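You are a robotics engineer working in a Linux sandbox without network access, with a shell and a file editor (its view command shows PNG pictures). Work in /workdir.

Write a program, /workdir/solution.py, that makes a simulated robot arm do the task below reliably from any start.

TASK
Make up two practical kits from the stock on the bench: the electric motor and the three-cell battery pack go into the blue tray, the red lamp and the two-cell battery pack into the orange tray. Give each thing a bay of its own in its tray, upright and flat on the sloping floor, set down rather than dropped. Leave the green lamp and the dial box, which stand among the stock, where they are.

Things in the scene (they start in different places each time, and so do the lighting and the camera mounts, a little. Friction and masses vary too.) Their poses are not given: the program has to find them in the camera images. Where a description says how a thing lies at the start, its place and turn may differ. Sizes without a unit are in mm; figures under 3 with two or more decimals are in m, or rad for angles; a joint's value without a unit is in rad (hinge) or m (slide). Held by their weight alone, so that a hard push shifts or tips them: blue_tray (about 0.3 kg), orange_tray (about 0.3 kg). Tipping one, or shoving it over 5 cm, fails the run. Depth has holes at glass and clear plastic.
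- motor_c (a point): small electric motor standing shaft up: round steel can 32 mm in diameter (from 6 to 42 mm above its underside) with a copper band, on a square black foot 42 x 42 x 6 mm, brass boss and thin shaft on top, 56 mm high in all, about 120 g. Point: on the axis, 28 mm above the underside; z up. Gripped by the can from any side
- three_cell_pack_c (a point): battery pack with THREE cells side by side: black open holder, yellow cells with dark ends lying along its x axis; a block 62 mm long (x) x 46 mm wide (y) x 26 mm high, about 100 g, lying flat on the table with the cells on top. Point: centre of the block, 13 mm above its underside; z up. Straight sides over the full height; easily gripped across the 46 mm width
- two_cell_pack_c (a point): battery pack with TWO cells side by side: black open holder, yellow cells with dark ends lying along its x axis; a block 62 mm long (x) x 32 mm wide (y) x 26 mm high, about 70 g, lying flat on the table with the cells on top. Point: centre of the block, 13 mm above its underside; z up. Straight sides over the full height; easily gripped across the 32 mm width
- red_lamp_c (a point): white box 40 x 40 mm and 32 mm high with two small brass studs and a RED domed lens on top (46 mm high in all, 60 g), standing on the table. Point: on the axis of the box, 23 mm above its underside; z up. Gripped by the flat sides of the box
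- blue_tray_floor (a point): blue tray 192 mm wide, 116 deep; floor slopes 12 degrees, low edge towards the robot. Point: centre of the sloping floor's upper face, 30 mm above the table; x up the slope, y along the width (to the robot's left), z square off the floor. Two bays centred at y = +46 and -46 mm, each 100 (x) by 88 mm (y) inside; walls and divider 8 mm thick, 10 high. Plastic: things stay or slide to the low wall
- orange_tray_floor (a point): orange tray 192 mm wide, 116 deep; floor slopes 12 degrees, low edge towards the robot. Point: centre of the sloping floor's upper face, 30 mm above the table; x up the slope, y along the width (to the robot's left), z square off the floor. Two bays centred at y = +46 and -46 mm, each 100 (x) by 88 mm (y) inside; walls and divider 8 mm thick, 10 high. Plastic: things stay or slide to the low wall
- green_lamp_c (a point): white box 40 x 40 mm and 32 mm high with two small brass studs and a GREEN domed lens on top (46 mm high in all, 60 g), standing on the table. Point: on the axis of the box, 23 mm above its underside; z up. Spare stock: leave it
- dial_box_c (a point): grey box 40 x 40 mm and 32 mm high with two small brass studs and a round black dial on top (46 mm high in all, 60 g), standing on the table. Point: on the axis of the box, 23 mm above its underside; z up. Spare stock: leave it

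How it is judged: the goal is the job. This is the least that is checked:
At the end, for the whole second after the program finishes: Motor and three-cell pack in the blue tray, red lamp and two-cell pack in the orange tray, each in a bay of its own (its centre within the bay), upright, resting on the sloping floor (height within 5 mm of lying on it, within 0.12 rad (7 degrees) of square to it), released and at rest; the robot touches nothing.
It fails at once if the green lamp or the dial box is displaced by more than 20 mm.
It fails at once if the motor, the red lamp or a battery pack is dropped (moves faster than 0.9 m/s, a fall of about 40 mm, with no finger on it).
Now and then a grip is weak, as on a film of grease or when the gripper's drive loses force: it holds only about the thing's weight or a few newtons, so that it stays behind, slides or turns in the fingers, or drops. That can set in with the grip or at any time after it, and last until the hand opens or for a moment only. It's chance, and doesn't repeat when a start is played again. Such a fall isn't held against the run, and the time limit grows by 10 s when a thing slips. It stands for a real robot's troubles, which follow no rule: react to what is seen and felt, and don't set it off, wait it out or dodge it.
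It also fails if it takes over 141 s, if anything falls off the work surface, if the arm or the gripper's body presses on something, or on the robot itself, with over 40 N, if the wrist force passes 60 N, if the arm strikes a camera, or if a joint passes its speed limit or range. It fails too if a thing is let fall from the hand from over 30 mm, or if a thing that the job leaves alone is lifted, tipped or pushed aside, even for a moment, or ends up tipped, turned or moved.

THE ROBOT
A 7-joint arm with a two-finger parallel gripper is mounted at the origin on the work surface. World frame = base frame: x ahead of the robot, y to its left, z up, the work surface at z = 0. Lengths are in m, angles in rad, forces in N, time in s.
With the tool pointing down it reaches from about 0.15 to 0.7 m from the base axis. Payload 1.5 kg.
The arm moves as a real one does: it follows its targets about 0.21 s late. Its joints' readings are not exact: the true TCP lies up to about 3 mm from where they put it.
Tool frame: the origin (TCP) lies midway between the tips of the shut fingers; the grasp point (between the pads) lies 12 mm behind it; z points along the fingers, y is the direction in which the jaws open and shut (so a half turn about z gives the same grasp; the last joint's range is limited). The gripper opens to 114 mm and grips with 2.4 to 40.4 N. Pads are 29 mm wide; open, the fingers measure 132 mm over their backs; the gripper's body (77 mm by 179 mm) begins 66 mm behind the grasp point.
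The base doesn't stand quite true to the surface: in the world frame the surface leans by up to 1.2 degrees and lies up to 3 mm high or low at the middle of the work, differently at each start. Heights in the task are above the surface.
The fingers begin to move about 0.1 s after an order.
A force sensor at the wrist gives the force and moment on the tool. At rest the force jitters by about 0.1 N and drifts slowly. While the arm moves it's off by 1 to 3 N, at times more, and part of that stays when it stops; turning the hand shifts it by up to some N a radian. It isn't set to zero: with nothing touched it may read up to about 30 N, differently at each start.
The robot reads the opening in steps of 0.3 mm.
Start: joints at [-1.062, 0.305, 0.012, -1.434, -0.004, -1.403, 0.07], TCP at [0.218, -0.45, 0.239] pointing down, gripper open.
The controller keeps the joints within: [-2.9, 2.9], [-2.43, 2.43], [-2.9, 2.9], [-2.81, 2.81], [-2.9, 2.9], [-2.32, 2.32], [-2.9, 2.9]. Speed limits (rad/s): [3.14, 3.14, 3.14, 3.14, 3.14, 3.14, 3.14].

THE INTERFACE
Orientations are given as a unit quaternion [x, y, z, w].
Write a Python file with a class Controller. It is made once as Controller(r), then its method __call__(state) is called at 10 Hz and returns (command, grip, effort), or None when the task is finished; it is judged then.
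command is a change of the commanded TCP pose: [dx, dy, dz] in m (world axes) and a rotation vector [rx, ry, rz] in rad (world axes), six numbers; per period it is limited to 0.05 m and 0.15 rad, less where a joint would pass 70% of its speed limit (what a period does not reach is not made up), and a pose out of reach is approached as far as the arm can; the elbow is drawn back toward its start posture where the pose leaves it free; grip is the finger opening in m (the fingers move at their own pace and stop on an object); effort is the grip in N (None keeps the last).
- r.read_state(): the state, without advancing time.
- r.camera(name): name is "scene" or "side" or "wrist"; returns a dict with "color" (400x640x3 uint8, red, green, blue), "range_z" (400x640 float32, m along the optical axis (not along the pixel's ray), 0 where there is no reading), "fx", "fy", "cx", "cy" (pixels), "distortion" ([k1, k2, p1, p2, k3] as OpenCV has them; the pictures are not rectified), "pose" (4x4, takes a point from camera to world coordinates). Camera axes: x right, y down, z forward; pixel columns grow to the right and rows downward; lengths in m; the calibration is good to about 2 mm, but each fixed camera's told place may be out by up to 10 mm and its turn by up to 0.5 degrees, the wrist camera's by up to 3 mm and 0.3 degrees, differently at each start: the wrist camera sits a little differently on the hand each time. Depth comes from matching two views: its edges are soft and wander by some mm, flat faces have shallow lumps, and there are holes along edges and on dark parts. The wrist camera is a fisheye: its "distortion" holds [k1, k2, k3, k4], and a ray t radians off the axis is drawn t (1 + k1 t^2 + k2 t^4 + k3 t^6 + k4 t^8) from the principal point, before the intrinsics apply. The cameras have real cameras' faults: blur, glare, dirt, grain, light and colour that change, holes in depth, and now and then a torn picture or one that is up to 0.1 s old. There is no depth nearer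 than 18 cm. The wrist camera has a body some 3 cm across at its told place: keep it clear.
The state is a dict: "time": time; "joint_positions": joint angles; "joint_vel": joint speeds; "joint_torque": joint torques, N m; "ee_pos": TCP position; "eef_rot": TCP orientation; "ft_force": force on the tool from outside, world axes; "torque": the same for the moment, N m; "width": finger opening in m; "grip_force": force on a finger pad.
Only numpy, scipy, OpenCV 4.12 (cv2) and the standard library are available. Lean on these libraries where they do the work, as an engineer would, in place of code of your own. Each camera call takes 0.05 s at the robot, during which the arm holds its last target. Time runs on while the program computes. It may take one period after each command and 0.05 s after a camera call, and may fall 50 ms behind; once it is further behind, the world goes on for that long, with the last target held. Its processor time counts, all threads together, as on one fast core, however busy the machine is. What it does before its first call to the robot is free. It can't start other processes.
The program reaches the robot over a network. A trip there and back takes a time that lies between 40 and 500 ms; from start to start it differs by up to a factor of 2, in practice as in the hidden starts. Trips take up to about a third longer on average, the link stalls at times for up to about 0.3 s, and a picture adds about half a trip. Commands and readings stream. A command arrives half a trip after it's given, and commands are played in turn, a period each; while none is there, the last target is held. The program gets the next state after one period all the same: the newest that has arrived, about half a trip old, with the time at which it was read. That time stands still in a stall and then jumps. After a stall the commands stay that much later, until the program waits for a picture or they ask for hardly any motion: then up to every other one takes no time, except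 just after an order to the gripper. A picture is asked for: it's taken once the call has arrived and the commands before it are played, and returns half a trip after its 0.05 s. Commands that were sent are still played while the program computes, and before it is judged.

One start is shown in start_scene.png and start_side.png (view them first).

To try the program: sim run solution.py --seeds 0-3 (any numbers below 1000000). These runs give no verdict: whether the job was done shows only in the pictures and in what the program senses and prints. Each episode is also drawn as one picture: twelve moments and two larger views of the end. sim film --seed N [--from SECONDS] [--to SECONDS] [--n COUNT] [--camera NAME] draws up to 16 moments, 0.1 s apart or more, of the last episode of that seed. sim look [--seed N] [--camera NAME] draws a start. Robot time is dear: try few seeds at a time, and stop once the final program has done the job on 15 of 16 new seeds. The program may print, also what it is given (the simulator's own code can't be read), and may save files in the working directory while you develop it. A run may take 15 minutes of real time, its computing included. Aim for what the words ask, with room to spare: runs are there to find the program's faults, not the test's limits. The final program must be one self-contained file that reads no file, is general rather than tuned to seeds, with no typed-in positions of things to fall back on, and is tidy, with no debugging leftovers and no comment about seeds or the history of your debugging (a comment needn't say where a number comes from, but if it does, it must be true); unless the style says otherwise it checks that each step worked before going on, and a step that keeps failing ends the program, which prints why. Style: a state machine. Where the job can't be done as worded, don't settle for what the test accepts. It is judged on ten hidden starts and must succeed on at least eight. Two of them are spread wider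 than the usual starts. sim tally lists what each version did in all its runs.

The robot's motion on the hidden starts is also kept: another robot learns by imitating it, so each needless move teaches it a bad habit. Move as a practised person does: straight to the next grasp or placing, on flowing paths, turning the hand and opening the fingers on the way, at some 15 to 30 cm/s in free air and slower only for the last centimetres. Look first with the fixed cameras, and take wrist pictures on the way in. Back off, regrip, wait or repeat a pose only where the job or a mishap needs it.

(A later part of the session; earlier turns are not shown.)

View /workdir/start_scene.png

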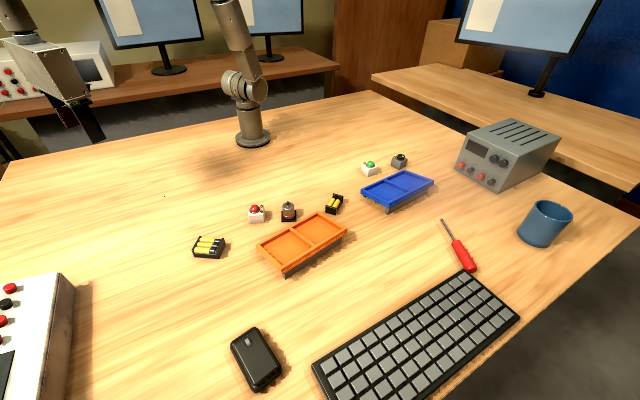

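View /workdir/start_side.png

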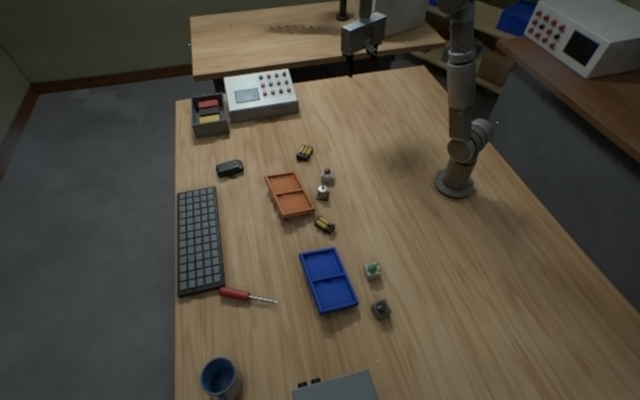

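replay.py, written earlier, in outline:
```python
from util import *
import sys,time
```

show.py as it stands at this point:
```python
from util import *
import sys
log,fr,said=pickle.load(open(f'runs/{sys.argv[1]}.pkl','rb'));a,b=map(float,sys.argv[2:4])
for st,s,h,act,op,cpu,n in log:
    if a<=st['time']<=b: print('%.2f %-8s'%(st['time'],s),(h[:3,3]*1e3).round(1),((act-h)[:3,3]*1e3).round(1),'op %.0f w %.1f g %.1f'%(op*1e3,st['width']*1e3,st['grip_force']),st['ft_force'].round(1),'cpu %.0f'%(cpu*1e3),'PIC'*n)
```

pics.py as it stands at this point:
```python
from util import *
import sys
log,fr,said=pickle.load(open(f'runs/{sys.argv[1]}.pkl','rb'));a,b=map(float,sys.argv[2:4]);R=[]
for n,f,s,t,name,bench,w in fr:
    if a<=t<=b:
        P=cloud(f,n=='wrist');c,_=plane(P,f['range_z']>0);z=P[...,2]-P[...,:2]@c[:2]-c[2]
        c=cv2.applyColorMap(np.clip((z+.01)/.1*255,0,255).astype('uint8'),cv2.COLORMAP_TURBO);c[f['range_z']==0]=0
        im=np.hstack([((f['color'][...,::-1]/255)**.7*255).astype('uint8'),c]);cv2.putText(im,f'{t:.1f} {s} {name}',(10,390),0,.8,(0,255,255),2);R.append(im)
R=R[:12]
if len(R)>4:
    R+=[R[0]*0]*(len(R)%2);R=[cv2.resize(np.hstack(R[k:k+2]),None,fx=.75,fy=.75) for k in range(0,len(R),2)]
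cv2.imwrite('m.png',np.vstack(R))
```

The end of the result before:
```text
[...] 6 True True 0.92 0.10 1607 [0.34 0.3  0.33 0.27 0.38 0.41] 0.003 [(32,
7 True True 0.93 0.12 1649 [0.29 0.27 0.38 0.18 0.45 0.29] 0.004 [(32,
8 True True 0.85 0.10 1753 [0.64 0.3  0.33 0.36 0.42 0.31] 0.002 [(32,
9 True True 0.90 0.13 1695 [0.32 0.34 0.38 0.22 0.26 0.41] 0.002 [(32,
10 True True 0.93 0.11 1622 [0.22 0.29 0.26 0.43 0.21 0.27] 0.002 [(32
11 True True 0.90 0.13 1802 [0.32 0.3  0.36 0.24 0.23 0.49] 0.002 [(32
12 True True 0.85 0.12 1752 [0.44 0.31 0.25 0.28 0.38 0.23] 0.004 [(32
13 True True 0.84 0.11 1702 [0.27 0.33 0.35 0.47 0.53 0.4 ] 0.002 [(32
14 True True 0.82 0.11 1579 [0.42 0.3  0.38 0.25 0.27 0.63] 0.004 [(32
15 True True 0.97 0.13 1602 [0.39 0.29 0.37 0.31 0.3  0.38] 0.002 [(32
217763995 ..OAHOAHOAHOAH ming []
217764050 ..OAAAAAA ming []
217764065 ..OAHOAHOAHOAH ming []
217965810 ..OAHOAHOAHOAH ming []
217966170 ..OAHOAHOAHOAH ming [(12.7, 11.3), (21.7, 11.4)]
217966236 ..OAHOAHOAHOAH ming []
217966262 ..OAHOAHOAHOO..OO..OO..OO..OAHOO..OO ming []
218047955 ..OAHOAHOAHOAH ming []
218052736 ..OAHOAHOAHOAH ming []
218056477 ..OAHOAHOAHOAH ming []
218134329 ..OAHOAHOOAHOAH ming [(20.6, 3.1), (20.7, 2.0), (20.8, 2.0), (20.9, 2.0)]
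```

```bash
cd /workdir; cat > drop.py <<'E'
exec(open('/workdir/dev.py').read())
Dev=Controller
class Controller(Dev):
    def __init__(s,r): super().__init__(r);s.dropped=set();s.n=0;s.k=0;s.rng=np.random.default_rng();s.at=s.rng.integers(8,20)
    def __call__(s,st):
        out=super().__call__(st)
        if out is None: return out
        s.n=s.n+1 if s.state.name=='CARRY' else 0
        if s.n==s.at and s.thing.name not in s.dropped:
            s.dropped.add(s.thing.name);s.k=2;s.at=s.rng.integers(8,20);s.say('TEST DROP '+s.thing.name)
        if s.k: s.k-=1;return out[0],s.held_width+.008,out[2]
        return out
E
sim run drop.py --seeds 20-21 | grep -v -e printed
```

```text
seed 20: ran (69.8 s, 1.75 s of it while the program computed)
  peaks (forces smoothed over 0.04 s; joint_speed as a share of its limit): {'wrist_N': 11.77, 'joint_speed': 0.69}
    id 218465874
       5.3 s  TEST DROP two-cell pack
       6.2 s  two-cell pack: slipped out of the fingers
       6.9 s  two-cell pack: found a little way off
      11.6 s  TEST DROP motor
      12.6 s  motor: slipped out of the fingers
      13.3 s  motor: stands in the blue tray
      19.6 s  TEST DROP three-cell pack
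      20.6 s  three-cell pack: slipped out of the fingers
      21.3 s  three-cell pack: found a little way off
      51.5 s  three-cell pack: stands in the blue tray
      55.5 s  TEST DROP red lamp
      56.5 s  red lamp: slipped out of the fingers
      57.4 s  red lamp: found a little way off
      64.8 s  red lamp: stands in the orange tray
      65.9 s  two-cell pack: no room to grasp it or to set it down
      66.4 s  two-cell pack: no room to grasp it or to set it down
      66.9 s  two-cell pack: no room to grasp it or to set it down
      67.3 s  two-cell pack: no room to grasp it or to set it down
      67.7 s  two-cell pack: no room to grasp it or to set it down
      68.1 s  stopping: two-cell pack: no room to grasp it or to set it down, 6 times
seed 21: ran (60.86 s, 0.93 s of it while the program computed)
  peaks (forces smoothed over 0.04 s; joint_speed as a share of its limit): {'wrist_N': 8.25, 'joint_speed': 0.7}
    id 218466224
       5.3 s  motor: slipping in the fingers
      10.9 s  TEST DROP motor
      11.7 s  motor: slipped out of the fingers
      12.9 s  motor: not seen where it was expected
      12.9 s  motor: found with the fixed cameras
      14.2 s  motor: no room to grasp it or to set it down
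      18.3 s  TEST DROP red lamp
      19.2 s  red lamp: slipped out of the fingers
      20.1 s  red lamp: found a little way off
      24.1 s  TEST DROP three-cell pack
      25.2 s  three-cell pack: slipped out of the fingers
      40.4 s  three-cell pack: stands in the blue tray
      45.5 s  TEST DROP two-cell pack
      46.4 s  two-cell pack: slipped out of the fingers
      53.2 s  two-cell pack: stands in the orange tray
      55.1 s  three-cell pack: stands in the blue tray
      56.6 s  motor: no room to grasp it or to set it down
      57.3 s  motor: no room to grasp it or to set it down
      58.2 s  motor: no room to grasp it or to set it down
      58.8 s  motor: no room to grasp it or to set it down
      59.2 s  stopping: motor: no room to grasp it or to set it down, 6 times
seed 20 drawn, picture: /workdir/pics/film_31_20.png
seed 21 drawn, picture: /workdir/pics/film_31_21.png
2 run
```

```bash
cd /workdir; cat >> pics.py <<'E'
E
cat > cpics.py <<'E'
from replay import *
log,fr,said=pickle.load(open(f'runs/{sys.argv[1]}.pkl','rb'));a,b=map(float,sys.argv[2:4]);R=[]
for k,(n,f,s,t,name,bench,w) in enumerate(fr):
    if a<=t<=b and n=='wrist':
        im=((f['color'][...,::-1]/255)**.7*255).astype('uint8').copy()
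        nxt=fr[k+1][6] if k+1<len(fr) else w
        if s!='CARRY':
            T=nxt[name];P=local(f['pose'],apply(bench@T,np.array([[0,0,0],[0,0,.04],[.03,0,0]])))
            K=np.array([[f['fx'],0,f['cx']],[0,f['fy'],f['cy']],[0,0,1]]);uv=cv2.fisheye.projectPoints(P[None],np.zeros(3),np.zeros(3),K,np.array(f['distortion']))[0][0].astype(int)
        im=im[:330,110:530].copy();cv2.putText(im,f'{t:.1f} {s} {name}',(5,320),0,.6,(0,255,255),2);R.append(im)
R=R[:20];R+=[R[0]*0]*(-len(R)%5)
cv2.imwrite('m.png',np.vstack([np.hstack(R[k:k+5]) for k in range(0,len(R),5)]))
E
python3 cpics.py 218465874 6 66; cp m.png m2.png;python3 cpics.py 218466224 5 57; python3 show.py 218466224 3.8 8
```

View /workdir/m2.png

View /workdir/m.png

```text
3.88 CLOSE    [ 538.2 -296.8   14. ] [ 3.  -0.5 19.9] op 0 w 55.9 g 0.0 [-9.6  8.6 -1.4] cpu 0 
3.98 CLOSE    [ 538.2 -296.8   14. ] [ 2.  -0.9 10.4] op 0 w 55.9 g 0.0 [-9.3  9.  -0.4] cpu 0 
4.08 CLOSE    [ 538.2 -296.8   14. ] [ 1.4 -1.   4.6] op 0 w 55.9 g 0.0 [-9.4  8.1 -0.9] cpu 0 
4.17 CLOSE    [ 538.2 -296.8   14. ] [ 1.2 -0.7  1.7] op 0 w 48.0 g 0.0 [-9.1  8.5 -1.2] cpu 0 
4.28 CLOSE    [ 538.2 -296.8   14. ] [ 1.2 -0.4  0.5] op 0 w 37.2 g 0.0 [-8.9  8.5 -1.1] cpu 0 
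4.38 CARRY    [ 538.2 -296.8   16.9] [ 1.1 -0.3 -2.7] op 0 w 31.6 g 16.0 [-9.2  8.7  0.3] cpu 4 
4.47 CARRY    [ 538.2 -296.8   25.5] [  1.1  -0.3 -11.3] op 0 w 31.6 g 16.0 [-9.1  8.4  0.9] cpu 0 
4.58 SLIP     [ 538.2 -296.8   25.5] [  1.   -0.1 -11.8] op 0 w 31.9 g 6.5 [-9.   8.5 -0.6] cpu 0 
4.67 SLIP     [ 538.2 -296.8   25.5] [  0.3   0.5 -11.8] op 0 w 31.9 g 6.1 [-8.7  8.6 -1.3] cpu 0 
4.78 SLIP     [ 538.2 -296.8   25.5] [ -1.9   1.9 -11.4] op 0 w 31.9 g 6.1 [-9.3  8.7 -1.7] cpu 0 
4.88 SLIP     [ 538.2 -296.8   25.5] [-1.8  1.8 -8.7] op 0 w 31.6 g 16.0 [-9.4  9.1 -2.6] cpu 0 
4.97 SLIP     [ 538.2 -296.8   25.5] [-0.9  1.1 -5.7] op 0 w 31.6 g 16.0 [-9.1  8.9 -2.2] cpu 0 
5.08 SLIP     [ 538.2 -296.8   25.5] [-0.2  0.7 -3.6] op 0 w 31.6 g 16.0 [-9.   8.8 -2.2] cpu 0 
5.17 SLIP     [ 538.2 -296.8   25.5] [ 0.2  0.5 -2.3] op 0 w 31.6 g 16.0 [-9.   8.7 -2.4] cpu 0 
5.28 SET_DOWN [ 538.2 -296.8   23.6] [0.5 0.3 0.3] op 0 w 31.6 g 16.0 [-9.2  8.7 -2.5] cpu 3 
5.38 SET_DOWN [ 538.2 -296.8   21. ] [0.6 0.2 3.4] op 0 w 31.6 g 16.0 [-9.1  8.6 -2.1] cpu 0 
5.47 SET_DOWN [ 538.2 -296.8   18.4] [0.7 0.2 6.1] op 0 w 31.6 g 16.0 [-9.1  8.6 -2.4] cpu 0 
5.58 SET_DOWN [ 538.2 -296.8   15.8] [0.6 0.1 8.7] op 0 w 31.6 g 16.0 [-9.4  8.9 -2.3] cpu 0 
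5.67 SET_DOWN [ 538.2 -296.8   14. ] [ 1.7 -0.5 10.6] op 0 w 31.6 g 16.0 [-9.   8.9 -2.3] cpu 2 
5.78 SET_DOWN [ 538.2 -296.8   14. ] [ 2.9 -1.1 10.6] op 0 w 31.6 g 16.0 [-8.6  8.4 -2.3] cpu 0 
5.88 SET_DOWN [ 538.2 -296.8   14. ] [ 3.5 -1.4  8.2] op 0 w 31.6 g 16.0 [-8.6  8.2 -2.2] cpu 0 
5.97 SET_DOWN [ 538.2 -296.8   14. ] [ 2.5 -0.8  4.5] op 0 w 31.6 g 16.0 [-9.6  8.4 -2.6] cpu 0 
6.08 SET_DOWN [ 538.2 -296.8   16.8] [ 1.9 -0.5 -0.5] op 0 w 31.6 g 16.0 [-8.9  8.7  0.7] cpu 0 
6.17 RELEASE  [ 538.2 -296.8   16.8] [ 1.9 -0.6 -0.6] op 44 w 31.6 g 16.0 [-9.   8.8  3.1] cpu 0 
6.28 RELEASE  [ 538.2 -296.8   16.8] [ 1.9 -0.6 -0.6] op 44 w 31.6 g 16.0 [-8.8  8.7  4.6] cpu 0 
6.38 RELEASE  [ 538.2 -296.8   16.8] [ 2.  -0.6 -0.6] op 44 w 31.9 g 5.9 [-9.   8.8  2.8] cpu 0 
6.47 RELEASE  [ 538.2 -296.8   19.5] [ 0.6  0.3 -4.3] op 44 w 39.5 g 0.0 [-9.   8.6 -1. ] cpu 4 
6.58 RELEASE  [ 538.2 -296.8   27.7] [  0.    0.4 -12.5] op 44 w 43.1 g 0.0 [-9.   8.8 -1.3] cpu 2 
6.67 RELEASE  [ 538.2 -296.7   41.3] [  0.5   0.2 -26.1] op 44 w 43.4 g 0.0 [-9.2  8.5 -1.1] cpu 0 
6.78 RELEASE  [ 537.8 -296.2   60.4] [ -0.1   0.2 -45.1] op 44 w 43.4 g 0.0 [-9.5  8.8 -1.3] cpu 1 
6.88 RELEASE  [ 536.4 -294.2   83.4] [ -0.2  -0.9 -66.7] op 44 w 43.4 g 0.0 [-8.7  9.4 -2. ] cpu 1 
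6.97 RELEASE  [ 533.8 -290.5  102. ] [  2.9  -5.  -75.8] op 44 w 43.4 g 0.0 [-9.   9.4 -2.6] cpu 0 
7.08 RELEASE  [ 530.5 -285.7  114.2] [  7.  -10.5 -72.3] op 44 w 43.4 g 0.0 [-9.5  8.3 -2.7] cpu 1 
7.17 RELEASE  [ 527.7 -281.7  120.8] [  9.3 -14.3 -59.8] op 44 w 43.4 g 0.0 [-8.6  9.1 -1.3] cpu 1 
7.28 RELEASE  [ 526.8 -280.3  123. ] [  8.8 -13.9 -42.4] op 44 w 43.4 g 0.0 [-8.4  7.8 -2.2] cpu 0 
7.38 GRASP    [ 527.6 -281.6  120.6] [  5.8  -9.1 -23.5] op 56 w 43.4 g 0.0 [-8.6  7.5 -0.3] cpu 417 PIC
7.72 GRASP    [ 529.8 -285.1  113.8] [-1.4  4.3  7.5] op 56 w 43.4 g 0.0 [-9.1  8.7 -1.3] cpu 0 
7.82 GRASP    [ 532.7 -289.7  102.7] [-4.2  9.1 19.5] op 56 w 43.8 g 0.0 [-9.1  8.8 -1.2] cpu 0 
7.92 GRASP    [ 535.3 -293.7   87.1] [-6.6 13.1 35.1] op 56 w 51.3 g 0.0 [-8.9  8.9 -1.1] cpu 0
```

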